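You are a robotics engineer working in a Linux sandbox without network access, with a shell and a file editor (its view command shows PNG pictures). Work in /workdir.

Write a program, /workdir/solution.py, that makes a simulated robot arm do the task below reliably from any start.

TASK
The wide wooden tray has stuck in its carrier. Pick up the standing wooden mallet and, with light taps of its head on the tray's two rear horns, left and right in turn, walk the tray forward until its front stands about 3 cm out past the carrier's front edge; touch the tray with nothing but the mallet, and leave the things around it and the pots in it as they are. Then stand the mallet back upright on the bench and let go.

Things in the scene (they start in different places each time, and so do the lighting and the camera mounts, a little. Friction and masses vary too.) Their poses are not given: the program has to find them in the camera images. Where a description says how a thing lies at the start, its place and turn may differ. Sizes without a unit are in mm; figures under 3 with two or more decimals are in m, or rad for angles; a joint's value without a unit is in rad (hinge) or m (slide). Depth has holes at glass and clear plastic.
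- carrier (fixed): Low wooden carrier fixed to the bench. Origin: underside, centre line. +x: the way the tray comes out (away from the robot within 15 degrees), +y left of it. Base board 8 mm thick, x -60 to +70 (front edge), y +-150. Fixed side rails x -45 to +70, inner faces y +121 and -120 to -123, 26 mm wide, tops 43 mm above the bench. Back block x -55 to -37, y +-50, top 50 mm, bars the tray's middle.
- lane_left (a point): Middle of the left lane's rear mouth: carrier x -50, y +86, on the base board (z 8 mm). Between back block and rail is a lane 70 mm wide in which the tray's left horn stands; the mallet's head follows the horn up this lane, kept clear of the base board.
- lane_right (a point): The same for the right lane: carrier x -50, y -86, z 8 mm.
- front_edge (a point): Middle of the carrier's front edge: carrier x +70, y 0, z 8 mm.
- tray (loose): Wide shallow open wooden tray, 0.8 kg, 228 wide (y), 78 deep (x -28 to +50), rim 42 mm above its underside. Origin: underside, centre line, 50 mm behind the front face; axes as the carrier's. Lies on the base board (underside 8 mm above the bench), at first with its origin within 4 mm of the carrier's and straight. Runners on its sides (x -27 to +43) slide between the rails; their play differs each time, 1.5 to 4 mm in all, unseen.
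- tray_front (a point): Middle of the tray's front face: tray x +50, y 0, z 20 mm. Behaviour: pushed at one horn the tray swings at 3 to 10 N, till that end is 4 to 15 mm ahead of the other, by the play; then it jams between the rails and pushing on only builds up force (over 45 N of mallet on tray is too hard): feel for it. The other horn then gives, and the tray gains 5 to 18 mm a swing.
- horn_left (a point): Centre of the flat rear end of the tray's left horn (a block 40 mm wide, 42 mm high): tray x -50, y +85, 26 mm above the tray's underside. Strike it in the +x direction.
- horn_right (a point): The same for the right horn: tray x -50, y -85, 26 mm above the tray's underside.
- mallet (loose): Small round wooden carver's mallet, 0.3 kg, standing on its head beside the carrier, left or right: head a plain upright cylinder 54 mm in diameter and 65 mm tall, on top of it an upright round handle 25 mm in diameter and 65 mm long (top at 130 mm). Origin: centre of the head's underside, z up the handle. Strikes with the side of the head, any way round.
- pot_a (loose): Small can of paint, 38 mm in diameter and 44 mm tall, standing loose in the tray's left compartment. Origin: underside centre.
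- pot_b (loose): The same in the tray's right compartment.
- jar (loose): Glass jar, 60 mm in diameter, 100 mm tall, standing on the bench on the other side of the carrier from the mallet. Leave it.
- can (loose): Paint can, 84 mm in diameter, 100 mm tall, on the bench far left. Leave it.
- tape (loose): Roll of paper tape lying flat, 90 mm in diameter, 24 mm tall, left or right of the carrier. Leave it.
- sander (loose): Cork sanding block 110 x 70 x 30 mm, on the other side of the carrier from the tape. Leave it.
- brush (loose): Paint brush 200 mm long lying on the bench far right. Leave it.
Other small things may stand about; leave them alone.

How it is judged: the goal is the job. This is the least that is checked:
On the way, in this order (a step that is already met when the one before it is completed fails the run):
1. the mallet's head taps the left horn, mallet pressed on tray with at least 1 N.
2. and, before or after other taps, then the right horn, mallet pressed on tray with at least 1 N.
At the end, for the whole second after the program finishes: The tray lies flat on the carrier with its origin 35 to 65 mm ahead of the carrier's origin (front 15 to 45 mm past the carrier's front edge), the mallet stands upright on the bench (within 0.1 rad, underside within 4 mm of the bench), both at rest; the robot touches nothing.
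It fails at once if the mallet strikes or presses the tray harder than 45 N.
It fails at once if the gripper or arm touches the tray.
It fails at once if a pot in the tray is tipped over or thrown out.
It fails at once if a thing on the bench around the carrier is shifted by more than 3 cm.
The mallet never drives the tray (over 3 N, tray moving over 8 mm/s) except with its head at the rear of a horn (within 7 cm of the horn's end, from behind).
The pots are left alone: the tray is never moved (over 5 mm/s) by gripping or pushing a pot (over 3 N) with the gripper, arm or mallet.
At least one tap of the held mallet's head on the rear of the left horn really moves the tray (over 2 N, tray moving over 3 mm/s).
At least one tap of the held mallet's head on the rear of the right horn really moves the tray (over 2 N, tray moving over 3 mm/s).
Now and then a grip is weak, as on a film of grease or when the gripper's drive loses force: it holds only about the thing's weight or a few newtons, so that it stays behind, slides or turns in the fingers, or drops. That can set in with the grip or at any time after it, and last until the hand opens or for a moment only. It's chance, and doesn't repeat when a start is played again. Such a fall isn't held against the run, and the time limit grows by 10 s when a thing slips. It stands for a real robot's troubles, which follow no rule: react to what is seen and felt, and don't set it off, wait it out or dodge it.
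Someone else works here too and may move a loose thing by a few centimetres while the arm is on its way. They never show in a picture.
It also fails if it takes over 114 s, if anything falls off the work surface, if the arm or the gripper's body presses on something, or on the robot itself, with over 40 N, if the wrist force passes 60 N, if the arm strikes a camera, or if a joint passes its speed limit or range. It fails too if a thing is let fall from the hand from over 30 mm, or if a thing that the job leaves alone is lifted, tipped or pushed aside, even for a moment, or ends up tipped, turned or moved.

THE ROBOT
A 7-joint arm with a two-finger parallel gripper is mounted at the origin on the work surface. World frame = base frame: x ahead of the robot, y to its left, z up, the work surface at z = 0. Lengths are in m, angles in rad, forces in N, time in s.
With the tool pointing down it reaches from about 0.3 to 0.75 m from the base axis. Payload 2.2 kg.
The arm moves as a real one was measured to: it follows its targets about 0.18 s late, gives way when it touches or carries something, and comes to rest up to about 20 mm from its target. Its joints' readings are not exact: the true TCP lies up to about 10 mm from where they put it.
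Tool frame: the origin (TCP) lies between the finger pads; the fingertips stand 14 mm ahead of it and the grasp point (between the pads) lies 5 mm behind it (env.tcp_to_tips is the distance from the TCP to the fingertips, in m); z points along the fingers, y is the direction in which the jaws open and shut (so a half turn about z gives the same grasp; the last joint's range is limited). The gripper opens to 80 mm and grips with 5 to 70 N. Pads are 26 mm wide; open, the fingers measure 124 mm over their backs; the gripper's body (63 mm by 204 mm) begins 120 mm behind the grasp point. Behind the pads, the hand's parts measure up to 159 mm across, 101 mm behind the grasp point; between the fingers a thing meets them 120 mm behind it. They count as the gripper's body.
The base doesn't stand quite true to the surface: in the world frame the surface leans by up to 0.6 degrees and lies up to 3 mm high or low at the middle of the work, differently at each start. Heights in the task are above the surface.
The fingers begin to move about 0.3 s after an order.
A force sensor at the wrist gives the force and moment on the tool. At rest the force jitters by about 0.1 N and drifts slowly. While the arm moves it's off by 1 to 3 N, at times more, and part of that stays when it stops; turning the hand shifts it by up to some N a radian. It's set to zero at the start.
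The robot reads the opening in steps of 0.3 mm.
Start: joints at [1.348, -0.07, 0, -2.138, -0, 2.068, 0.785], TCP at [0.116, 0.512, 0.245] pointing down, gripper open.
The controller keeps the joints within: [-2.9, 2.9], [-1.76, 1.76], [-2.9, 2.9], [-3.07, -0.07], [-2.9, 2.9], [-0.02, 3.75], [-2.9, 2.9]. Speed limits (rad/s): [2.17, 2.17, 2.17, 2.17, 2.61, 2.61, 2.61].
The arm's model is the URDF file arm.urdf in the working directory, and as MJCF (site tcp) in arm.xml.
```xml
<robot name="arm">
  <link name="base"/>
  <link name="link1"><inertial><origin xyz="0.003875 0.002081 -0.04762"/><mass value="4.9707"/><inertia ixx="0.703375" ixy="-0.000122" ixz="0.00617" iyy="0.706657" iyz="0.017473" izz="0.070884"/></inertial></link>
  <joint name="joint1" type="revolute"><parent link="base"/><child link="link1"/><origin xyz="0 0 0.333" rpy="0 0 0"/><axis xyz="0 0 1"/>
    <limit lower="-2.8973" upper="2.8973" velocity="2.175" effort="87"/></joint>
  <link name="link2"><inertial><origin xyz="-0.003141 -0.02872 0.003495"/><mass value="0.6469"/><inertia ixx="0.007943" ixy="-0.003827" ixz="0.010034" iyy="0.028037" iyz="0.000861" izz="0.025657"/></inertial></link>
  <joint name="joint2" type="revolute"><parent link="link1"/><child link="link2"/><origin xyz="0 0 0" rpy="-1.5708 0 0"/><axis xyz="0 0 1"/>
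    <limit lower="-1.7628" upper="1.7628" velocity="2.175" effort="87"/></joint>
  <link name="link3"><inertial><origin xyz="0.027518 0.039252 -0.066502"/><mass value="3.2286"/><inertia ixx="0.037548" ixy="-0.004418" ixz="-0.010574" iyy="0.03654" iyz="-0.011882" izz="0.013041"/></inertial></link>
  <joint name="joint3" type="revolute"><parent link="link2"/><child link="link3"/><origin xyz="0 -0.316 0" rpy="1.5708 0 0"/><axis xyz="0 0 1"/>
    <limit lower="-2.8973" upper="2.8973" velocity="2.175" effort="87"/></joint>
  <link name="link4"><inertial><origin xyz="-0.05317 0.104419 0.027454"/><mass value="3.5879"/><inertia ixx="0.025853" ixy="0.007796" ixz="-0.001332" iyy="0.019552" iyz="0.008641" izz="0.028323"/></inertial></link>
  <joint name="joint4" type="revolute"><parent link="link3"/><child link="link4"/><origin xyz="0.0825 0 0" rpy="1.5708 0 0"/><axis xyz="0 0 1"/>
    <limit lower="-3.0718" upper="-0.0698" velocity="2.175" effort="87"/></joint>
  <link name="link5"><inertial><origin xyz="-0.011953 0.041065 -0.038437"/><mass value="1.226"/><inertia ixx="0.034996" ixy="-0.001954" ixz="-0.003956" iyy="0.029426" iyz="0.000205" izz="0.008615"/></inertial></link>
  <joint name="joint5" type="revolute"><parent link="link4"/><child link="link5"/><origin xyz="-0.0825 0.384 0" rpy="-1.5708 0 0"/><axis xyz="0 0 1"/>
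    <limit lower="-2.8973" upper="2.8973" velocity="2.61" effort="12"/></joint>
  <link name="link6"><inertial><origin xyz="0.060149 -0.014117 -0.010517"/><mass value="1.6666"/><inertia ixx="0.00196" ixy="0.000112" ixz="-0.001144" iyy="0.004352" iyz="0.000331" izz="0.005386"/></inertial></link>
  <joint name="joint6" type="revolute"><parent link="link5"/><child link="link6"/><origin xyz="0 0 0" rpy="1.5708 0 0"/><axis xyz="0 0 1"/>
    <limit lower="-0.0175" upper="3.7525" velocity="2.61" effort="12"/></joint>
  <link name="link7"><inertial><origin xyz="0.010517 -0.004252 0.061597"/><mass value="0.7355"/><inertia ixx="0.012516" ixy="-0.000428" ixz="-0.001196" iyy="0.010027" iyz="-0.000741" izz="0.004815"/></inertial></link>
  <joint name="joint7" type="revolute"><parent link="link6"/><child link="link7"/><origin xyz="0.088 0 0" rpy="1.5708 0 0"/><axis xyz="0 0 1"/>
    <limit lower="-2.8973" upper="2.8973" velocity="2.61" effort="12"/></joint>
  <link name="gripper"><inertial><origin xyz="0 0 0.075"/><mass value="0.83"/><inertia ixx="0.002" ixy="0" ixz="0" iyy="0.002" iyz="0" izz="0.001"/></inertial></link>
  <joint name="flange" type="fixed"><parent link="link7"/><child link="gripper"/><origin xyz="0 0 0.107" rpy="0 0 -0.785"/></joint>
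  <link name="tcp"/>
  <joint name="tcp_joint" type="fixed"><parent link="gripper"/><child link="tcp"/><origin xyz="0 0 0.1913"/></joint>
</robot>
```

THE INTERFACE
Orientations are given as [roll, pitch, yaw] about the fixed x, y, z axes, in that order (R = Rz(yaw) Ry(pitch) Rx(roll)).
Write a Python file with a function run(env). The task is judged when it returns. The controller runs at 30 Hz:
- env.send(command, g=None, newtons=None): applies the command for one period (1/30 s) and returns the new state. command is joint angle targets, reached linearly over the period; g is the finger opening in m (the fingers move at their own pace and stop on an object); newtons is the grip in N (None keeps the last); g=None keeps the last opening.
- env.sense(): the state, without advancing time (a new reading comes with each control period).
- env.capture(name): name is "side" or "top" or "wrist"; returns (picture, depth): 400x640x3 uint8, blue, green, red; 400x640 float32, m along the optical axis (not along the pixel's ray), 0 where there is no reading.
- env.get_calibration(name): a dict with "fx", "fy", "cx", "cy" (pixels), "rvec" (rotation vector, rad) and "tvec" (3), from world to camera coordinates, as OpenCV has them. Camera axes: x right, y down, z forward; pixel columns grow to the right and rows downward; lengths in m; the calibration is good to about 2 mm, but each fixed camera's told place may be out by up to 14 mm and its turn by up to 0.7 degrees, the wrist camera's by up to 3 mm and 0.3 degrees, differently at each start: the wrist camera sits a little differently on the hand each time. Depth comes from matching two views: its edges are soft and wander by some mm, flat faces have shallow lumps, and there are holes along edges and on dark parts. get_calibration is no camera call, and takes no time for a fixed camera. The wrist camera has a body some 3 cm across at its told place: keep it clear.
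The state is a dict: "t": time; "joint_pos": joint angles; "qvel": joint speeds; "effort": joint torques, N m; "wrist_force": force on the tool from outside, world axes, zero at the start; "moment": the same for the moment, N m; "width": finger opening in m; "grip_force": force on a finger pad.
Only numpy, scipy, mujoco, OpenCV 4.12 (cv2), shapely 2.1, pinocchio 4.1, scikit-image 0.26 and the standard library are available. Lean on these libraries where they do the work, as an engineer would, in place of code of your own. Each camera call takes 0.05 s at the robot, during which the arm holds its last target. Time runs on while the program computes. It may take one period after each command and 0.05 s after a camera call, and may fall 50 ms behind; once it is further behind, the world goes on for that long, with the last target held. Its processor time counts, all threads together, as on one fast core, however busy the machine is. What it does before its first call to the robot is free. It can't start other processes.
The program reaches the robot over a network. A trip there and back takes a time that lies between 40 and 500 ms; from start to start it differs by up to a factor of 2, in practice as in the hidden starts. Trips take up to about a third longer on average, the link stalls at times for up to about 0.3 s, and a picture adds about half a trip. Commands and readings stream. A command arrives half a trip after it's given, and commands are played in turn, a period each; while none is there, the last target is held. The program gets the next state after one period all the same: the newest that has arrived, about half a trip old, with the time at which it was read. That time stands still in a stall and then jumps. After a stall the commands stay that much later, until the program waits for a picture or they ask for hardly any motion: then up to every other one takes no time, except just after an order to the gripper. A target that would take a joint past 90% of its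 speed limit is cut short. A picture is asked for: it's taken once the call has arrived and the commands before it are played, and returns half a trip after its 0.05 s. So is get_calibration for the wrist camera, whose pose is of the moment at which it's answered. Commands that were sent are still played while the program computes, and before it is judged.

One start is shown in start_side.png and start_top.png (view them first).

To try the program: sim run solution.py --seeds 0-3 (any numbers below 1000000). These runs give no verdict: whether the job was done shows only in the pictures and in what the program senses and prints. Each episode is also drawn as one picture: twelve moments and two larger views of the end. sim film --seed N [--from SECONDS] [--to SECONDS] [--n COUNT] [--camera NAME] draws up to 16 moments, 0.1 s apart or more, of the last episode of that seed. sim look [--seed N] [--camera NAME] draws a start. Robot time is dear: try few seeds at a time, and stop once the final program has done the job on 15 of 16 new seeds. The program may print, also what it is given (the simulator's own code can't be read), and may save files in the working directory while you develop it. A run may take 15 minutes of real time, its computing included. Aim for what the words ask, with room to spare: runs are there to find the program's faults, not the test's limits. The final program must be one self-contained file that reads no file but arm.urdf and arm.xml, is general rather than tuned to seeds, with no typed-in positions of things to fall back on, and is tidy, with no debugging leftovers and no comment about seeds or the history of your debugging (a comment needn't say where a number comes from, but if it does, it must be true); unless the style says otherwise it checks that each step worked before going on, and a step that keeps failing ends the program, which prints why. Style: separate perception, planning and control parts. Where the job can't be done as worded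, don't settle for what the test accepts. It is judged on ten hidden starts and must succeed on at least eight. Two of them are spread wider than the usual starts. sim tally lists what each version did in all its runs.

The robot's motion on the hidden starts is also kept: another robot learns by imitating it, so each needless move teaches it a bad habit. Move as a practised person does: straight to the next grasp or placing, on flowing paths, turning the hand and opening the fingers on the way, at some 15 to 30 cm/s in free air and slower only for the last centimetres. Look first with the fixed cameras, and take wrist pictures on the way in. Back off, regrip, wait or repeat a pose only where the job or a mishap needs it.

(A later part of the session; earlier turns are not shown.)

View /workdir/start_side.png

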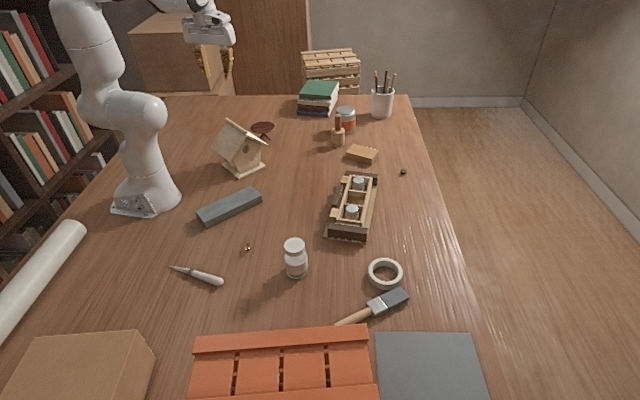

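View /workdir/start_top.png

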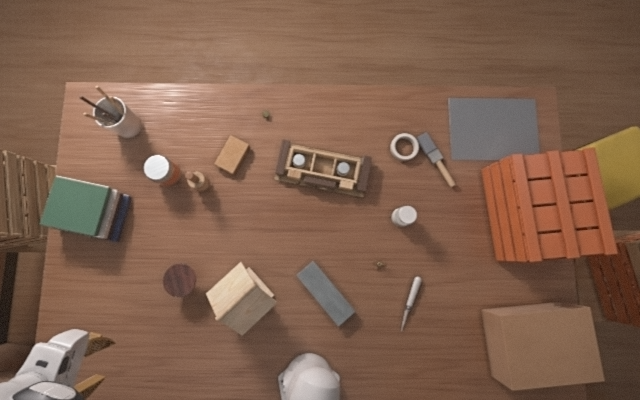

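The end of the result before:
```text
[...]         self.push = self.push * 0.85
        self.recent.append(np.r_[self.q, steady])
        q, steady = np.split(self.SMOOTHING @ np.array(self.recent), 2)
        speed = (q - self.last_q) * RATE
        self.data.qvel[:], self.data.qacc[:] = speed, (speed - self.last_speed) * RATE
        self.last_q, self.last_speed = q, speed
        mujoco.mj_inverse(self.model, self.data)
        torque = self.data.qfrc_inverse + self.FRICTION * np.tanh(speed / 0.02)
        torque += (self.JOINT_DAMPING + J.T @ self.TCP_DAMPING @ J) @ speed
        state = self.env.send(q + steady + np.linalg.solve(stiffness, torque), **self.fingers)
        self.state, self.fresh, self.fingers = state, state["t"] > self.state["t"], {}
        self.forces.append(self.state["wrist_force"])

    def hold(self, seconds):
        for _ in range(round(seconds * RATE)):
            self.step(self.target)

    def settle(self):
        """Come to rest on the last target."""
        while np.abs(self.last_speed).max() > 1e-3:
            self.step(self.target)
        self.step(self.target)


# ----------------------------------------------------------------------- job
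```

```bash
cd /workdir; cat > dev/chk.py <<'E'
import sys;sys.path.insert(0,'.')
exec(open('dev/reg.py').read().split('def ms')[0])
np.set_printoptions(precision=2)
seen=set()
for f in sorted(glob.glob('data/log_2*')):
    log,tr=pickle.load(open(f,'rb'));e=Env();e.s=log[0][1];e.cal={l[1]:l[2] for l in log if l[0]=='cal'}
    caps=[(l[2],log[i+1][1]) for i,l in enumerate(log) if l[0]=='cap']
    g=np.array([(x[0]['grip_force'],x[0]['width']*1e3) for x in tr if x[5] and x[3].any()])
    e.pic=caps[0][0];j=Job(e);H=j.eyes.survey();relief=H.filled();half=12
    r=np.hypot(*(np.indices((25,25))-half))*.004;model=ndimage.gaussian_filter(np.select([r<.0125,r<.027],[.13,.065],0),.7).astype('f4');o=[]
    for rad in(1,.042):
        m=cv2.matchTemplate(np.clip(relief,0,.2),model,cv2.TM_SQDIFF,mask=(r<rad).astype('f4'));pk=ndimage.maximum_filter(relief,7)[12:-12,12:-12]
        k=np.unravel_index(m.argmin(),m.shape);b=m.min();p=pk[k];m[max(k[0]-12,0):k[0]+12,max(k[1]-12,0):k[1]+12]=9;s2=m.min();m[(pk<.105)|(pk>.15)]=9;o+=[b,s2,m.min()]
    hs={}
    for c in caps[1:3]:
        e.pic,e.s=c;P=j.eyes.look();P[:,2]=apply(inv(fit_bench(P)),P)[:,2]
        for nm,cc in(('knife',(.31,-.34)),('nut',(.37,-.21))):
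            k=(np.hypot(*(P[:,:2]-cc).T)<.04)&(P[:,2]<.028)&(np.linalg.norm(P[:,:2]-j.home[:2],axis=1)>.07)
            if k.sum()>200:hs[nm]=(round(np.sort(P[k,2])[-10]*1e3),round(float(j.clutter.top_near(apply(inv(j.carrier),np.r_[cc,0])[None],.04)[0])*1e3))
    print(f[-8:-4],'grip',g.min(0),g.max(0),'mallet',np.array(o),round(p,3),hs)
E
python dev/chk.py
```

```text
1c21 grip [69.97 22.12] [70.09 22.12] mallet [0.1  0.47 0.52 0.09 0.35 0.47] 0.134 {'knife': (1, 0), 'nut': (2, 0)}
e14c grip [69.97 22.12] [70.06 22.12] mallet [0.14 0.49 0.53 0.14 0.33 0.48] 0.13 {}
eb3e grip [ 0.   19.91] [70.17 66.68] mallet [0.15 0.43 0.47 0.13 0.31 0.41] 0.126 {}
12fa grip [49.98 22.12] [50.04 22.12] mallet [0.12 0.45 2.   0.11 0.36 1.08] 0.133 {}
3a22 grip [50.   22.12] [50.05 22.12] mallet [0.15 0.38 0.38 0.14 0.35 0.36] 0.132 {}
4c72 grip [49.99 22.12] [50.05 22.12] mallet [0.25 0.43 0.43 0.23 0.28 0.4 ] 0.129 {}
6c03 grip [49.98 22.12] [50.06 22.12] mallet [0.15 0.43 0.47 0.13 0.31 0.41] 0.126 {}
46c8 grip [ 0.   22.12] [50.06 70.15] mallet [0.25 0.43 0.43 0.23 0.28 0.4 ] 0.129 {}
954b grip [ 0.35 22.12] [50.27 46.77] mallet [0.14 0.49 0.53 0.14 0.33 0.48] 0.13 {}
7f69 grip [0.   0.32] [50.06 60.04] mallet [0.12 0.45 2.   0.11 0.36 1.08] 0.133 {}
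85a4 grip [49.94 22.12] [50.05 22.12] mallet [0.1  0.47 0.52 0.09 0.35 0.47] 0.134 {'knife': (1, 0), 'nut': (2, 0)}
0de1 grip [49.98 22.12] [50.04 22.12] mallet [0.18 0.41 1.82 0.16 0.34 1.02] 0.132 {}
74b2 grip [50.   22.12] [50.06 22.12] mallet [0.17 0.33 1.69 0.15 0.32 0.96] 0.132 {}
859a grip [49.99 22.12] [50.04 22.12] mallet [0.09 0.46 1.79 0.09 0.36 1.03] 0.132 {}
f8f9 grip [49.98 20.86] [50.05 20.86] mallet [0.11 0.5  0.83 0.1  0.33 0.64] 0.128 {}
af24 grip [49.98 22.12] [50.07 22.12] mallet [0.08 0.48 1.76 0.08 0.37 1.12] 0.131 {'knife': (20, 21), 'nut': (19, 0)}
bd62 grip [49.98 22.12] [50.05 22.12] mallet [0.23 0.47 0.62 0.21 0.29 0.52] 0.135 {}
764e grip [49.93 22.12] [50.05 22.12] mallet [0.14 0.5  1.79 0.13 0.37 0.95] 0.135 {'knife': (20, 20), 'nut': (20, 0)}
38a4 grip [49.99 22.12] [50.05 22.12] mallet [0.19 0.46 0.6  0.17 0.37 0.55] 0.131 {}
```

```bash
cd /workdir; PYTHONPATH=dev python - <<'E'
from ed import Ed
e=Ed()
e.between("LANE_HEIGHT = 0.021","CARRY_MARGIN =",'''# The head's underside stays above things too small for the top camera to show, yet well below the horns' tops.
CARRY_HEIGHT = 0.030
''')
e.rep("        height = LANE_HEIGHT if lane_of(place) else CARRY_HEIGHT\n","")
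e.rep("max(height, place[2] + 0.01)","max(CARRY_HEIGHT, place[2] + 0.01)")
e.s=e.s.replace("LANE_HEIGHT","CARRY_HEIGHT")
e.between("def search_standing_mallet","def match_shift",'''def search_standing_mallet(heights):
    """Place of the standing mallet: a thin top at the handle's height, with the head round it."""
    relief = heights.filled()
    half = 12
    r = np.hypot(*(np.indices((2 * half + 1,) * 2) - half)) * heights.CELL
    model = np.select([r < HANDLE_RADIUS, r < HEAD_RADIUS], [MALLET_HEIGHT, HEAD_HEIGHT], 0)
    model = ndimage.gaussian_filter(model, 0.7).astype(np.float32)
    peak = ndimage.maximum_filter(relief, 7)[half:-half, half:-half]
    misfit = cv2.matchTemplate(relief, model, cv2.TM_SQDIFF) + 700 * (peak - MALLET_HEIGHT) ** 2
    if misfit.min() > 0.6:
        raise Failure("the standing mallet was not found")
    return np.r_[heights.place_of(np.add(np.unravel_index(misfit.argmin(), misfit.shape), half)), 0]


''')
e.rep("search_standing_mallet(heights, self.carrier)","search_standing_mallet(heights)")
e.rep("self.home = np.r_[mallet[:2], 0]        #","self.home = mallet                      #")
e.rep("class Eyes:",'''def find_lying_mallet(points, clutter):
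    """Pose of a mallet on its side, found by the ridge of its head among what is not known clutter."""
    points = points[points[:, 2] > clutter.top_near(points, 0.008) + 0.005]
    ridge = points[np.abs(points[:, 2] - 2 * HEAD_RADIUS - 0.003) < 0.006]
    if len(ridge) < 30:
        return None
    on_side = pose((-HEAD_HEIGHT / 2, 0, -HEAD_RADIUS), (0, np.pi / 2, 0))
    return fit_mallet(points, [pose(top, yaw * UP) @ on_side
                               for top, yaw in product(thinned(ridge, 25), np.radians(np.arange(0, 360, 15)))])


class Eyes:''')
e.rep("sample = thinned(points, 3000)","sample = thinned(points, 1500)")
e.rep("def head_speeds(",'''def raising_path(mallet):
    """Arc on which the end of a fallen mallet's handle swings up about the head's rim, and the jaws' turn for it."""
    axis = mallet[:3, 2]
    swing = tilt_onto(axis, UP)
    hinge = swing / np.linalg.norm(swing)
    rim = mallet[:3, 3] - HEAD_RADIUS * np.cross(hinge, axis)
    spoke = apply(mallet, (MALLET_HEIGHT - 0.02) * UP) - rim
    share = np.linspace(0, 1, 60)[:, None]
    pressed = 1 - 0.04 * np.minimum(4 * share, 1)
    arc = rim + Rotation.from_rotvec(swing * share).apply(spoke) * pressed
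    yaw = (np.arctan2(hinge[1], hinge[0]) + 2.0) % np.pi - 2.0
    return resampled(arc), yaw


def room_to_pinch(place, yaw, clutter):
    """Whether the upright hand can reach down to a place near the bench without touching anything."""
    jaws = np.array([np.cos(yaw), np.sin(yaw), 0])
    fingers = place * (1, 1, 0) + np.outer((-0.03, 0.03), jaws)
    body = place + np.outer((-0.06, 0, 0.06), jaws)
    fixtures = np.r_[CARRIER_BOXES[1:], [(HORN_X, 0.125, -0.12, 0.12, POT_TOP)]]
    return (box_distance(fingers, fixtures).min() > 0.012 and clutter.top_near(fingers, 0.016).max() == 0
            and clutter.top_near(body, 0.04).max() < place[2] + 0.08)


def head_speeds(''')
e.between("    def search(self):","def run(env)",'''    def search(self):
        """Find the mallet from higher up, and stand it up if it has fallen over."""
        for _ in range(3):
            self.rise(HOVER_HEIGHT + 0.04)
            points = self.look()
            mallet = self.find_mallet(find_standing_mallet, points, self.planned()[:3, 3], 0.25)
            if mallet is not None:
                return mallet
            mallet = self.find_mallet(find_lying_mallet, points, self.clutter)
            if mallet is None:
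                raise Failure("the mallet is nowhere to be seen")
            self.stand_up(mallet)
        raise Failure("the mallet will not stand up")

    def stand_up(self, mallet):
        """Pinch the handle's end so lightly that it can turn between the pads, and swing it up."""
        arc, yaw = raising_path(mallet)
        if not room_to_pinch(arc[0], yaw, self.clutter):
            raise Failure("the mallet has fallen where the hand cannot reach it")
        arc = arc - GRIP_HEIGHT * UP
        self.arm.grip(PINCH_OPENING, PINCH_FORCE)
        self.descend(pose(arc[0], yaw * UP), PINCH_OPENING, PINCH_FORCE)
        self.move(arc, 0.08, pose(rotvec=yaw * UP))
        self.let_go()


''')
e.between("    def pick_up(self","        self.holding, self.arm.load = True",'''    def descend(self, grasp, opening, force):
        """Come down onto a grasp along its axis, and close the fingers on arrival."""
        place, axis = grasp[:3, 3], grasp[:3, 2]
        start = self.planned()
        above = max(0, (start[:3, 3] - place) @ axis)
        path = bezier(start[:3, 3], place + 0.8 * above * axis, place + 0.6 * above * axis, place)
        poses = trajectory(path, start, grasp, np.interp(arc_length(path[::-1])[::-1], (0.01, 0.05), (0.08, 0.2)))
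        early = min(len(poses), round(0.2 * RATE))
        for i, target in enumerate(poses):
            if i == len(poses) - early:
                self.arm.grip(0, force)
            self.step(target)
        self.arm.hold(FINGER_DELAY + (opening - 2 * HANDLE_RADIUS) / FINGER_SPEED + 0.1 - early / RATE)

    def pick_up(self, mallet):
        place = mallet[:3, 3]
        turn = pose(rotvec=free_turn(place, self.clutter) * UP)
        self.descend(pose(place, tilt_onto(UP, mallet[:3, 2])) @ turn, OPENING, GRIP_FORCE)
''')
e.rep("FINGER_DELAY, FINGER_SPEED = ","PINCH_OPENING, PINCH_FORCE = 0.045, 6\nFINGER_DELAY, FINGER_SPEED = ")
e.save()
E
cat > dev/topple.py <<'E'

_walk = Job.walk_tray; _T = []
def _wt(j):
    if _T: return _walk(j)
    _T.append(1); spot = np.array(SPOT); d = np.array(DIR)
    path = rounded(carry_path(j.planned()[:3, 3], spot + CARRY_HEIGHT * UP, j.clutter), spot)
    j.move(path, head_speeds(path))
    rim = spot + d * HEAD_RADIUS; w = np.cross(UP, d)
    for s in np.linspace(0, 1, 50):
        j.step(pose(rim, w * .68 * s * s * (3 - 2 * s)) @ pose(spot - rim), False)
    j.arm.hold(.3); j.arm.grip(.05, 20); j.arm.hold(.7)
    T = j.planned(); j.move(bezier(T[:3, 3], T[:3, 3] + .07 * UP), .2, T, watched=False)
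    j.move(bezier(j.planned()[:3, 3], spot + d * .08 + .04 * UP), .2, watched=False); j.arm.grip(0, 50)
    raise Alarm('TOPPLED')
Job.walk_tray = _wt
E
sed 's/SPOT/(-.10,.06,0.)/; s/DIR/(0,-1.,0)/' dev/topple.py | cat solution.py - dev/logtail.py > dev/f_t1.py
sed 's/SPOT/(-.16,.3,0.)/; s/DIR/(.6,-.8,0)/' dev/topple.py | cat solution.py - dev/logtail.py > dev/f_t2.py
sim run dev/f_t1.py --seeds 10; sim run dev/f_t2.py --seeds 11
```

```text
seed 10: ran (46.56 s, 0.82 s of it while the program computed)
  peaks (forces smoothed over 0.04 s; joint_speed as a share of its limit): {'wrist_N': 16.71, 'joint_speed': 0.65}
  printed:
    data/log_21150_11b2.pkl
    carrier [574.  50.] -10 reg [-1.5 -7.9] mallet [-102.9  269.8] moved [-0.6 -1.7 -0.2] turn 0.0
     5.9 look held [-3.9  3.8 -0.1] 0.4 carrier [-0. -0.] 0.0 felt [-50. -50.] seen [-50. -50.] head [-106.1  271.5   29.9]
    11.8 s: TOPPLED
    12.6 s: the mallet is not in the hand
     23.9 look held [-4.1 -0.4 -1.1] 2.9 carrier [-0.5  3.2] 0.5 felt [-50. -50.] seen [-50.5 -49.5] head [-86.   66.5  30.2]
     25.1 tap 1 True [-39.5 -48.4] sw 2.5 z 28.0 30.0 |y| (84.0, 88.0)
     27.6 tap -1 True [-37.8 -31.5] sw 2.5 z 28.0 30.0 |y| (84.0, 87.0)
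     30.1 tap 1 True [-22.6 -29.7] sw 2.7 z 28.0 31.0 |y| (85.0, 87.0)
     32.9 tap -1 True [-20.9 -14.7] sw 2.5 z 28.0 30.0 |y| (86.0, 88.0)
     36.0 tap 1 True [ -4.7 -12.8] sw 2.5 z 28.0 30.0 |y| (83.0, 87.0)
     38.9 tap -1 False [-3.2 -0.5] sw 2.5 z 28.0 30.0 |y| (86.0, 88.0)
     40.2 look held [-4.2 -0.5 -1.1] 2.8 carrier [ 1.7 -3.5] 0.2 felt [-3.2 -0.5] seen [-6.1  2.9] head [-39.4 -82.3  29.2]
    Done in 6 taps: the tray stands 28 mm out
seed 10 drawn, picture: /workdir/pics/film_33_10.png
1 run
seed 11: ran (36.42 s, 0.65 s of it while the program computed)
  peaks (forces smoothed over 0.04 s; joint_speed as a share of its limit): {'wrist_N': 3.72, 'joint_speed': 0.47}
  printed:
    data/log_21209_4967.pkl
    carrier [ 610. -106.] -13 reg [22.4 -9.5] mallet [-155.5  390.5] moved [-1.6 -2.5 -0.5] turn 0.0
     7.3 look held [-1.2  2.6 -0.4] 0.1 carrier [0. 0.] 0.0 felt [-50. -50.] seen [-50. -50.] head [-157.6  392.5   31.5]
    12.7 s: TOPPLED
    13.8 s: the mallet is not in the hand
    Stopped: the mallet will not stand up
seed 11 drawn, picture: /workdir/pics/film_34_11.png
1 run
```

```bash
cd /workdir; sim film --seed 10 --from 13 --to 24 --n 16 --camera wrist; sim film --seed 11 --from 14 --to 23 --n 16 --camera side; python dev/tr.py data/log_21209_4967.pkl 16 23 4 | cut -c1-160
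```

View /workdir/pics/part_2_10.png

View /workdir/pics/film_34_11.png

```text
picture: /workdir/pics/part_2_10.png
picture: /workdir/pics/part_3_11.png
16.38 [-110.4  231.7  138.7] [-108.4  232.3  139.6] p-0.2 F [ 0.  -0.5  2.5] M [-0.   0.4 -0.1] cmd [-2.8 -1.   3.5] w70.2 g0 -50.0 -50.0
16.52 [-107.5  220.8  133. ] [-108.4  232.3  139.6] p-0.2 F [ 0.1 -0.5  2.4] M [-0.2  0.5  0.1] cmd [ -3.7 -17.5  -4.4] w70.2 g0 -50.0 -50.0
16.65 [-102.2  200.7  120.3] [-108.4  232.3  139.6] p-0.2 F [ 0.1 -0.6  2.3] M [-0.1  0.5  0. ] cmd [ -2.7 -38.8 -20.5] w70.2 g0 -50.0 -50.0
16.78 [-97.  181.3 102.6] [-108.4  232.3  139.6] p-0.2 F [ 0.1 -0.7  2.5] M [-0.1  0.5  0. ] cmd [ -0.4 -55.2 -41.1] w70.2 g0 -50.0 -50.0
16.93 [-93.2 166.9  80.3] [-108.4  232.3  139.6] p-0.2 F [-0.1 -0.6  2.6] M [-0.1  0.5  0. ] cmd [  0.9 -68.4 -64.6] w70.2 g0 -50.0 -50.0
17.04 [-91.1 158.8  54.8] [-108.5  232.1  139.4] p-0.1 F [-0.3  0.1  2.3] M [ 1.2  0.7 -0.2] cmd [  2.3 -75.2 -89.4] w70.2 g0 -50.0 -50.0
17.18 [-90.1 155.   28.2] [-106.9  224.5  134.5] p-0.1 F [ 0.4 -0.5  2.4] M [ 1.4  0.4 -0. ] cmd [   3.   -68.5 -108.8] w66.7 g0 -50.0 -50.0
17.32 [-89.6 153.5   1.4] [-102.1  205.1  123. ] p-0.1 F [0.1 0.4 3.3] M [-0.2  0.2 -0.1] cmd [   3.9  -48.6 -122.8] w54.4 g0 -50.0 -50.0
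17.45 [-89.5 153.  -23.5] [-98.  182.4 106.6] p0.1 F [-0.5 -2.   3.7] M [-1.   0.1 -0.1] cmd [   5.3  -27.5 -129.3] w45.8 g0 -50.0 -50.0
17.58 [-89.5 152.9 -40.6] [-95.  166.2  84.5] p0.1 F [ 1.4 -0.   3.8] M [-0.8  0.2 -0.1] cmd [   6.1  -13.4 -119.4] w45.2 g0 -50.0 -50.0
17.72 [-89.5 152.9 -52.4] [-93.6 158.7  61.2] p0.2 F [ 0.9 -1.7  3.2] M [-0.6 -0.  -0. ] cmd [   7.9   -6.2 -106. ] w44.9 g0 -50.0 -50.0
17.86 [-89.5 152.9 -58.5] [-93.1 154.8  32.9] p0.2 F [-0.3 -1.9  3.6] M [-0.4 -0.2 -0. ] cmd [  8.1  -2.7 -82.5] w44.9 g0 -50.0 -50.0
17.99 [-89.5 152.9 -58.5] [-93.  153.4   9.4] p0.3 F [ 0.4 -0.8  2.5] M [-0.3 -0.3 -0. ] cmd [  5.3  -1.1 -51.5] w44.9 g0 -50.0 -50.0
18.11 [-89.5 152.9 -58.5] [-93.3 152.9 -19.6] p0.3 F [-2.  -1.2  2.1] M [-0.4 -0.4  0.1] cmd [  4.1  -0.5 -30.9] w44.9 g0 -50.0 -50.0
18.25 [-89.5 152.9 -58.5] [-93.8 153.3 -37.9] p0.4 F [1.2 1.1 1.2] M [-0.1 -0.5  0.1] cmd [  4.1  -0.7 -11.8] w44.9 g0 -50.0 -50.0
18.39 [-91.5 153.9 -52.9] [-94.5 153.3 -50.6] p0.5 F [ 1.1 -0.3  2.3] M [-0.2 -0.5  0. ] cmd [-4.1  2.  15.7] w44.9 g0 -50.0 -50.0
18.51 [-95.6 155.8 -43.2] [-95.2 153.3 -58.7] p0.6 F [ 0.3 -0.   1.6] M [-0.1 -0.6  0. ] cmd [-9.2  5.8 30.5] w43.3 g0 -50.0 -50.0
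18.65 [-100.5  158.2  -34.1] [-95.2 153.4 -59.7] p0.6 F [1.1 0.3 2.7] M [ 0.1 -0.8 -0.1] cmd [-13.5   8.9  37.3] w31.0 g0 -50.0 -50.0
18.79 [-106.3  160.9  -25.5] [-95.  153.4 -59.7] p0.6 F [1.2 0.5 2.6] M [ 0.5 -0.9 -0.2] cmd [-18.9  13.   45.5] w23.7 g6 -50.0 -50.0
18.92 [-112.4  163.8  -17.3] [-95.  153.4 -59.6] p0.6 F [1.2 0.5 2.3] M [ 0.9 -0.9 -0.2] cmd [-24.5  17.2  53.4] w23.7 g6 -50.0 -50.0
19.04 [-118.7  166.9   -9.3] [-93.6 154.1 -56.9] p0.4 F [ 0.8 -0.2  0.3] M [-1.1 -0.2  0.2] cmd [-31.5  21.1  57.7] w23.4 g6 -50.0 -50.0
19.18 [-125.8  170.2   -2.1] [-93.5 156.8 -48.1] p-0.1 F [1.2 0.3 1.5] M [-1.4 -1.4 -0.1] cmd [-37.2  23.1  54.8] w23.4 g6 -50.0 -50.0
19.31 [-133.5  173.9    4.3] [-97.  159.8 -38.9] p-0.2 F [ 2.  -0.4  1.6] M [-1.2 -1.5 -0. ] cmd [-40.9  24.7  52.3] w23.4 g6 -50.0 -50.0
19.45 [-141.7  177.8    9.9] [-101.9  162.7  -30.8] p-0.3 F [ 0.5 -0.2  0.6] M [-1.2 -1.5 -0.1] cmd [-43.   25.7  48.5] w23.4 g6 -50.0 -50.0
19.59 [-150.3  181.9   14.5] [-108.5  165.9  -22. ] p-0.2 F [ 1.1 -0.5  0.7] M [-1.  -1.3 -0.2] cmd [-44.7  27.   44.1] w23.4 g6 -50.0 -50.0
19.72 [-159.3  186.2   18.2] [-114.9  168.9  -13.8] p-0.2 F [ 0.8 -0.3  0.9] M [-1.1 -1.5 -0.1] cmd [-47.   29.   39.6] w23.4 g6 -50.0 -50.0
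19.84 [-168.6  190.6   20.9] [-121.4  171.9   -6.7] p-0.3 F [ 0.9 -0.4  0.4] M [-1.  -1.4 -0.1] cmd [-48.5  30.9  34.4] w23.4 g6 -50.0 -50.0
19.98 [-178.1  195.1   22.6] [-129.6  175.7    0.2] p-0.2 F [0.4 0.  0.3] M [-1.1 -1.3 -0.1] cmd [-48.9  32.4  28.3] w23.4 g6 -50.0 -50.0
20.12 [-187.7  199.7   23.2] [-137.7  179.4    5.6] p-0.2 F [1.7 0.  0.5] M [-1.1 -1.3  0. ] cmd [-48.5  32.9  22.3] w23.7 g6 -50.0 -50.0
20.26 [-197.3  204.3   22.8] [-145.9  183.1    9.9] p-0.2 F [1.  0.2 1.6] M [-1.1 -1.2 -0. ] cmd [-48.8  33.4  17.3] w23.7 g6 -50.0 -50.0
20.38 [-206.9  208.8   21.4] [-155.7  187.7   13.6] p-0.2 F [ 1.8 -1.2  1.1] M [-0.9 -1.2  0. ] cmd [-49.7  34.3  12.6] w23.7 g6 -50.0 -50.0
20.52 [-212.2  211.4   20.1] [-163.8  191.2   15.7] p-0.2 F [ 0.8 -0.   0.3] M [-0.9 -1.2 -0.1] cmd [-43.4  30.3   8.2] w23.7 g6 -50.0 -50.0
20.65 [-212.2  211.4   20.1] [-176.8  195.8   17.5] p-0.0 F [ 0.9 -0.7 -0. ] M [-0.9 -1.2 -0.1] cmd [-29.4  22.6   6.7] w23.7 g6 -50.0 -50.0
20.78 [-212.2  211.4   20.1] [-187.4  199.2   18.3] p0.2 F [ 0.4 -0.3 -0.2] M [-0.9 -1.2 -0.1] cmd [-19.5  17.2   6.5] w23.7 g6 -50.0 -50.0
20.92 [-212.2  211.4   20.1] [-198.5  203.    18.5] p0.4 F [ 0.5 -0.  -0. ] M [-0.7 -1.2 -0.1] cmd [-10.1  10.8   6.8] w23.7 g6 -50.0 -50.0
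21.06 [-212.2  211.4   20.1] [-208.4  207.3   17.7] p0.4 F [ 0.8 -0.5  0.5] M [-1.3 -1.   0.2] cmd [-1.3  4.   8.3] w22.1 g50 -50.0 -50.0
21.18 [-212.2  211.4   26.5] [-217.3  210.7   15.9] p0.5 F [0.6 0.4 0.7] M [ 0.2  0.6 -0. ] cmd [ 1.9 -0.3 25.9] w22.1 g50 -50.0 -50.0
21.32 [-212.2  211.4   45.5] [-218.5  210.7   15.5] p0.5 F [ 1.2 -0.4  0.3] M [-1.  -1.3 -0. ] cmd [ 0.7  0.3 51.1] w22.1 g50 -50.0 -50.0
21.45 [-212.2  211.4   76. ] [-218.4  210.7   15.6] p0.5 F [ 1.  -0.4  2.9] M [-0.6 -0.3 -0.1] cmd [-1.   0.7 82.5] w29.1 g0 -50.0 -50.0
21.58 [-212.2  211.4  107.8] [-217.2  211.5   16.4] p0.4 F [ 0.8 -0.2  2.4] M [-0.2 -0.6 -0. ] cmd [ -1.2   1.1 107.5] w41.7 g0 -50.0 -50.0
21.72 [-212.2  211.4  130.1] [-216.5  211.8   16.9] p0.4 F [ 0.5 -0.1  1.9] M [-0.2 -0.3 -0.1] cmd [ -0.5   1.3 122.6] w55.0 g0 -50.0 -50.0
21.84 [-212.2  211.4  139.6] [-215.2  212.5   20.3] p0.2 F [ 0.  -0.8  1.9] M [-0.3 -0.5  0. ] cmd [ -1.8   0.6 124.2] w67.0 g0 -50.0 -50.0
21.97 [-212.2  211.4  140. ] [-213.9  212.6   36. ] p0.2 F [0.5 0.7 1.7] M [-0.2 -0.6 -0. ] cmd [ -3.    0.2 106.4] w69.8 g0 -50.0 -50.0
22.12 [-212.2  211.4  140. ] [-212.8  212.    66.5] p0.1 F [-0.6 -0.7  3. ] M [-0.2 -0.5 -0.1] cmd [-2.3  1.  72.5] w69.8 g0 -50.0 -50.0
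```

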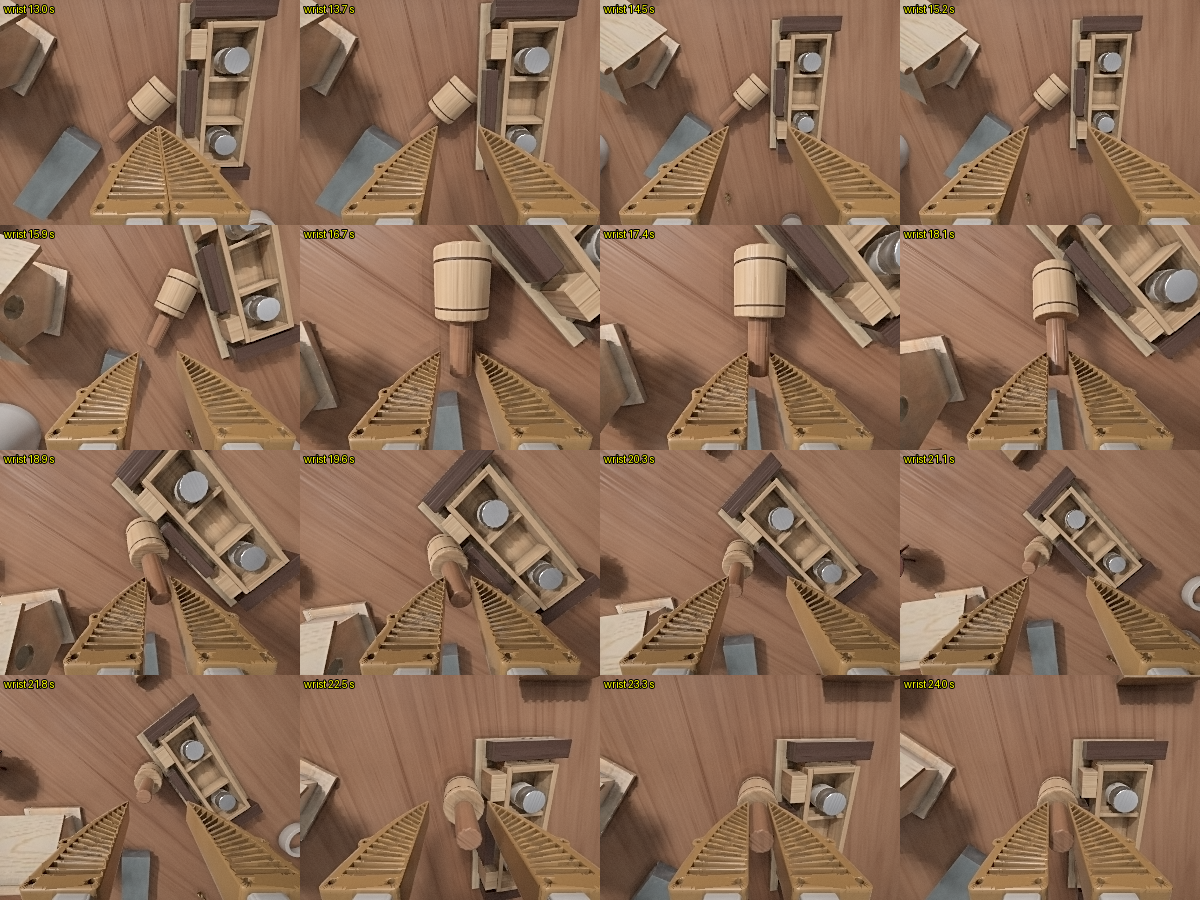

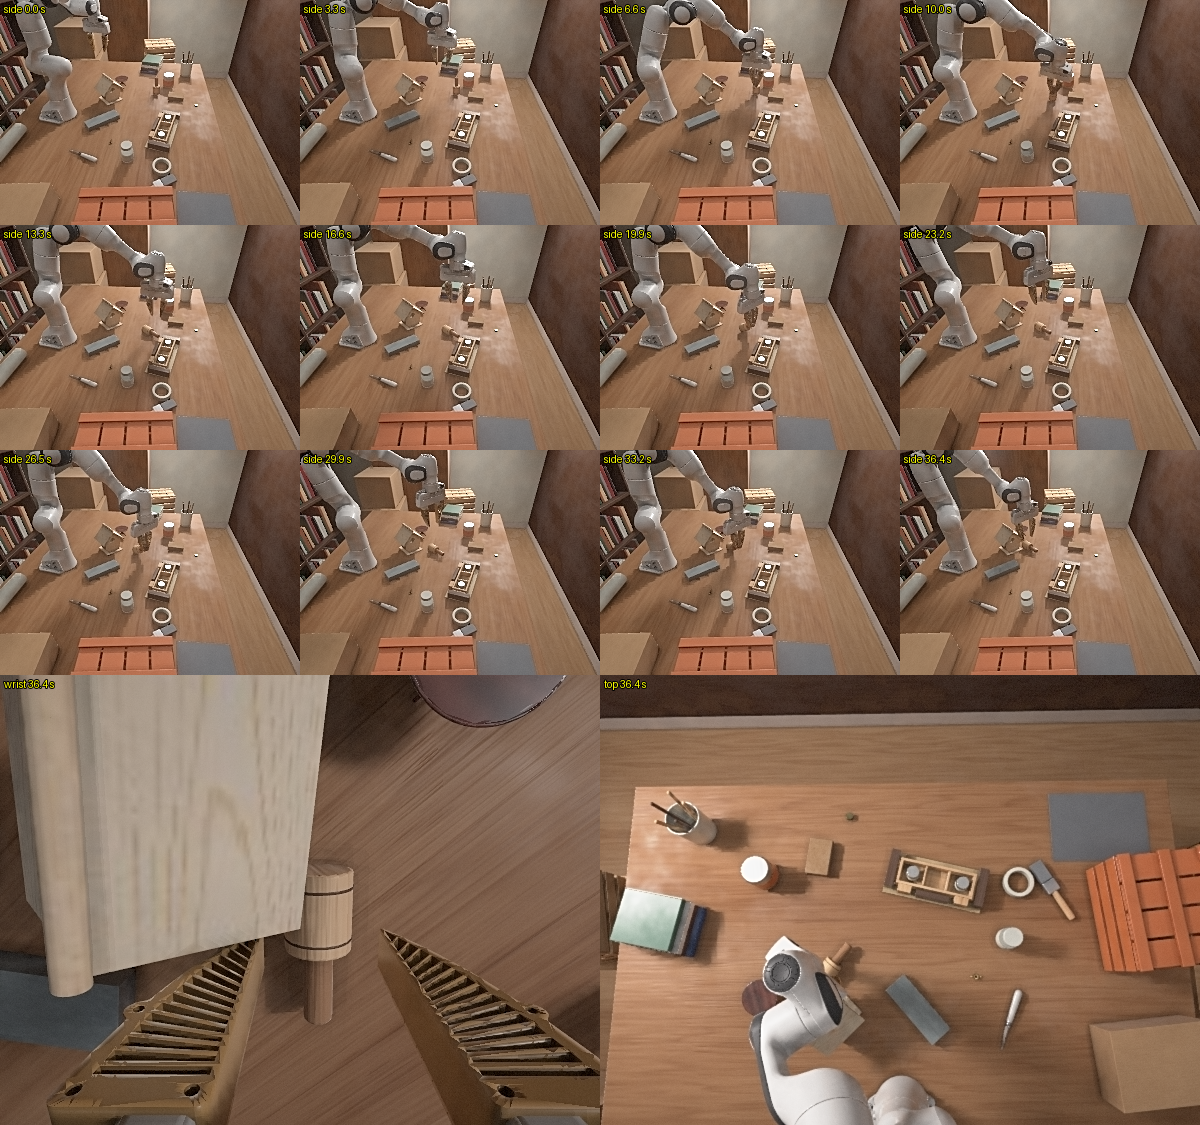

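```bash
cd /workdir; PYTHONPATH=dev python - <<'E'
from ed import Ed
e=Ed()
e.between("def raising_path(","def head_speeds(",'''def raising_poses(mallet):
    """Poses of the hand, one a period, that swing a fallen mallet up about its head's rim by the handle's end.

    The hand makes half of the turn; the handle, lightly pinched, makes the rest under the head's weight.
    """
    axis = mallet[:3, 2]
    swing = tilt_onto(axis, UP)
    hinge = swing / np.linalg.norm(swing)
    rim = mallet[:3, 3] - HEAD_RADIUS * np.cross(hinge, axis)
    spoke = apply(mallet, (MALLET_HEIGHT - 0.02) * UP) - rim
    yaw = (np.arctan2(hinge[1], hinge[0]) + 2.0) % np.pi - 2.0
    upright = pose(-GRIP_HEIGHT * UP, yaw * UP) @ HAND_ON_MALLET
    return [pose(rim + Rotation.from_rotvec(share * swing).apply(spoke), (0.55 * share - 0.25) * swing) @ upright
            for share in (1 - np.cos(np.linspace(0, np.pi, round(2.5 * RATE)))) / 2]


def hand_clears(poses, clutter):
    """Whether the fingers, the hand's body and the camera stay clear of carrier, tray and clutter at all poses."""
    outline = np.array([(0.079, -0.013, -0.155)] + [(x, side * y, z) for side in (LEFT, RIGHT) for x, y, z in (
        (0, 0.028, 0.012), (0, 0.045, -0.06), (0, 0.08, -0.105), (0.03, 0.1, -0.125), (-0.03, 0.1, -0.125))])
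    points = np.vstack([apply(T, outline) for T in poses])
    fixtures = np.r_[CARRIER_BOXES[1:], [(HORN_X, 0.125, -0.12, 0.12, POT_TOP)]]
    return box_distance(points, fixtures).min() > 0.012 and np.all(points[:, 2] > clutter.top_near(points, 0.016))


''')
e.between('''        """Pinch the handle's end''',"def run(env)",'''        """Pinch the end of the fallen mallet's handle and swing it up."""
        poses = raising_poses(mallet)
        if not hand_clears(poses, self.clutter):
            raise Failure("the mallet has fallen where the hand cannot reach it")
        self.arm.grip(PINCH_OPENING, PINCH_FORCE)
        self.descend(poses[0] @ self.held, PINCH_OPENING, PINCH_FORCE)
        for hand in poses:
            self.step(hand @ self.held)
        self.arm.settle()
        self.let_go()


''')
e.rep("0.045, 6\n","0.045, 5\n")
e.rep("def grip(self, width, newtons):","def grip(self, width, newtons=None):")
e.rep("""        self.arm.grip(OPENING, GRIP_FORCE)
        self.arm.hold(FINGER""","""        self.arm.grip(OPENING)
        self.arm.hold(FINGER""")
e.rep("self.arm.grip(OPENING, GRIP_FORCE)","self.arm.grip(OPENING)")
e.rep("self.arm.grip(PINCH_OPENING, PINCH_FORCE)","self.arm.grip(PINCH_OPENING)")
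e.save()
E
sed 's/SPOT/(-.16,.3,0.)/; s/DIR/(.6,-.8,0)/' dev/topple.py | cat solution.py - dev/logtail.py > dev/f_t2.py
sed 's/SPOT/(-.11,-.05,0.)/; s/DIR/(0,1.,0)/' dev/topple.py | cat solution.py - dev/logtail.py > dev/f_t1.py
sed "s/COND/j.taps==2 and p[1]>0.05/; s/DURATION/9999/" dev/fault.py | cat solution.py - dev/logtail.py > dev/f_push.py
sim run dev/f_t2.py --seeds 11; sim run dev/f_t1.py --seeds 14; sim run dev/f_push.py --seeds 7
```

```text
seed 11: ran (51.06 s, 0.82 s of it while the program computed)
  peaks (forces smoothed over 0.04 s; joint_speed as a share of its limit): {'wrist_N': 10.83, 'joint_speed': 0.83}
  printed:
    data/log_21292_2a7b.pkl
    carrier [ 610. -106.] -13 reg [22.4 -9.5] mallet [-155.5  390.5] moved [-1.6 -2.5 -0.5] turn 0.0
     7.3 look held [-1.2  2.6 -0.4] 0.1 carrier [0. 0.] 0.0 felt [-50. -50.] seen [-50. -50.] head [-157.6  392.5   31.5]
    12.7 s: TOPPLED
    13.8 s: the mallet is not in the hand
     26.9 look held [-1.   0.1  0. ] 0.9 carrier [-0. -0.] 0.0 felt [-50. -50.] seen [-50. -50.] head [-260.4  238.7   32.7]
     29.2 look held [-0.7  0.1 -0. ] 1.0 carrier [-5.2  1.9] -0.3 felt [-50. -50.] seen [-52.8 -53.5] head [-99.5  85.5  32.5]
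     31.0 tap 1 True [-41.3 -52.4] sw 2.5 z 29.0 33.0 |y| (87.0, 88.0)
     34.1 tap -1 True [-38.4 -27.7] sw 2.5 z 30.0 32.0 |y| (87.0, 89.0)
     37.2 tap 1 True [-14.8 -24.9] sw 2.5 z 30.0 32.0 |y| (86.0, 90.0)
     41.0 tap -1 True [-12.1  -0.1] sw 2.5 z 30.0 32.0 |y| (85.0, 90.0)
     43.1 tap 1 False [-9.  7.] sw 2.5 z 30.0 32.0 |y| (85.0, 91.0)
     44.6 look held [-0.6  0.4 -0.1] 1.2 carrier [ 0.  -0.3] -0.3 felt [-9.  7.] seen [-5.6  7.1] head [-44.1  87.5  30.4]
    Done in 5 taps: the tray stands 31 mm out
seed 11 drawn, picture: /workdir/pics/film_35_11.png
1 run
seed 14: ran (26.82 s, 0.53 s of it while the program computed)
  peaks (forces smoothed over 0.04 s; joint_speed as a share of its limit): {'wrist_N': 6.8, 'joint_speed': 0.74}
  printed:
    data/log_21352_3145.pkl
    carrier [626.  38.] 10 reg [  0.4 -24.3] mallet [-124.9 -322.6] moved [ 1.3  5.4 -0.1] turn 0.0
     8.6 look held [-1.8 -2.7  0.2] 0.6 carrier [0. 0.] -0.0 felt [-50. -50.] seen [-50. -50.] head [-123.7 -320.    31.4]
    14.8 s: TOPPLED
    15.8 s: the mallet is not in the hand
    Stopped: the mallet is nowhere to be seen
seed 14 drawn, picture: /workdir/pics/film_36_14.png
1 run
seed 7: ran (22.76 s, 0.41 s of it while the program computed)
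  peaks (forces smoothed over 0.04 s; joint_speed as a share of its limit): {'wrist_N': 13.15, 'joint_speed': 0.29}
  printed:
    data/log_21380_c3f6.pkl
    carrier [502.  26.] -7 reg [ 7.4 -5. ] mallet [-156.5  330.4] moved [-0.2 -0.3  0.8] turn 0.0
     6.1 look held [-2.9  4.3  0.4] 0.6 carrier [0. 0.] 0.0 felt [-50. -50.] seen [-50. -50.] head [-158.2  333.9   32.2]
     8.5 look held [-2.8  4.1  0.4] 0.4 carrier [-3.6  5.3] 0.0 felt [-50. -50.] seen [-51.4 -51.2] head [-103.9   78.6   32. ]
     9.8 tap 1 True [-41.4 -50.2] sw 2.5 z 29.0 32.0 |y| (86.0, 86.0)
     12.9 tap -1 True [-39.4 -32.1] sw 2.5 z 25.0 33.0 |y| (85.0, 88.0)
    FAULT at 14.1 [-93.6  54.4  30. ]
     16.4 tap 1 True [-10.3 -26.3] sw 2.5 z 30.0 35.0 |y| (85.0, 88.0)
    17.7 s: the mallet's weight is gone
    18.9 s: the mallet is not in the hand
    Stopped: the mallet is nowhere to be seen
seed 7 drawn, picture: /workdir/pics/film_37_7.png
1 run
```

```bash
cd /workdir; cat > dev/lastpics.py <<'E'
import pickle,sys,cv2,numpy as np
rows=[]
for f in sys.argv[1:]:
    log,tr=pickle.load(open(f,'rb'));c=[l[2][0] for l in log if l[0]=='cap'][-3:];rows.append(np.hstack(c))
cv2.imwrite('pics/a.png',np.vstack(rows))
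E
python dev/lastpics.py data/log_21352_3145.pkl data/log_21380_c3f6.pkl
```

View /workdir/pics/a.png

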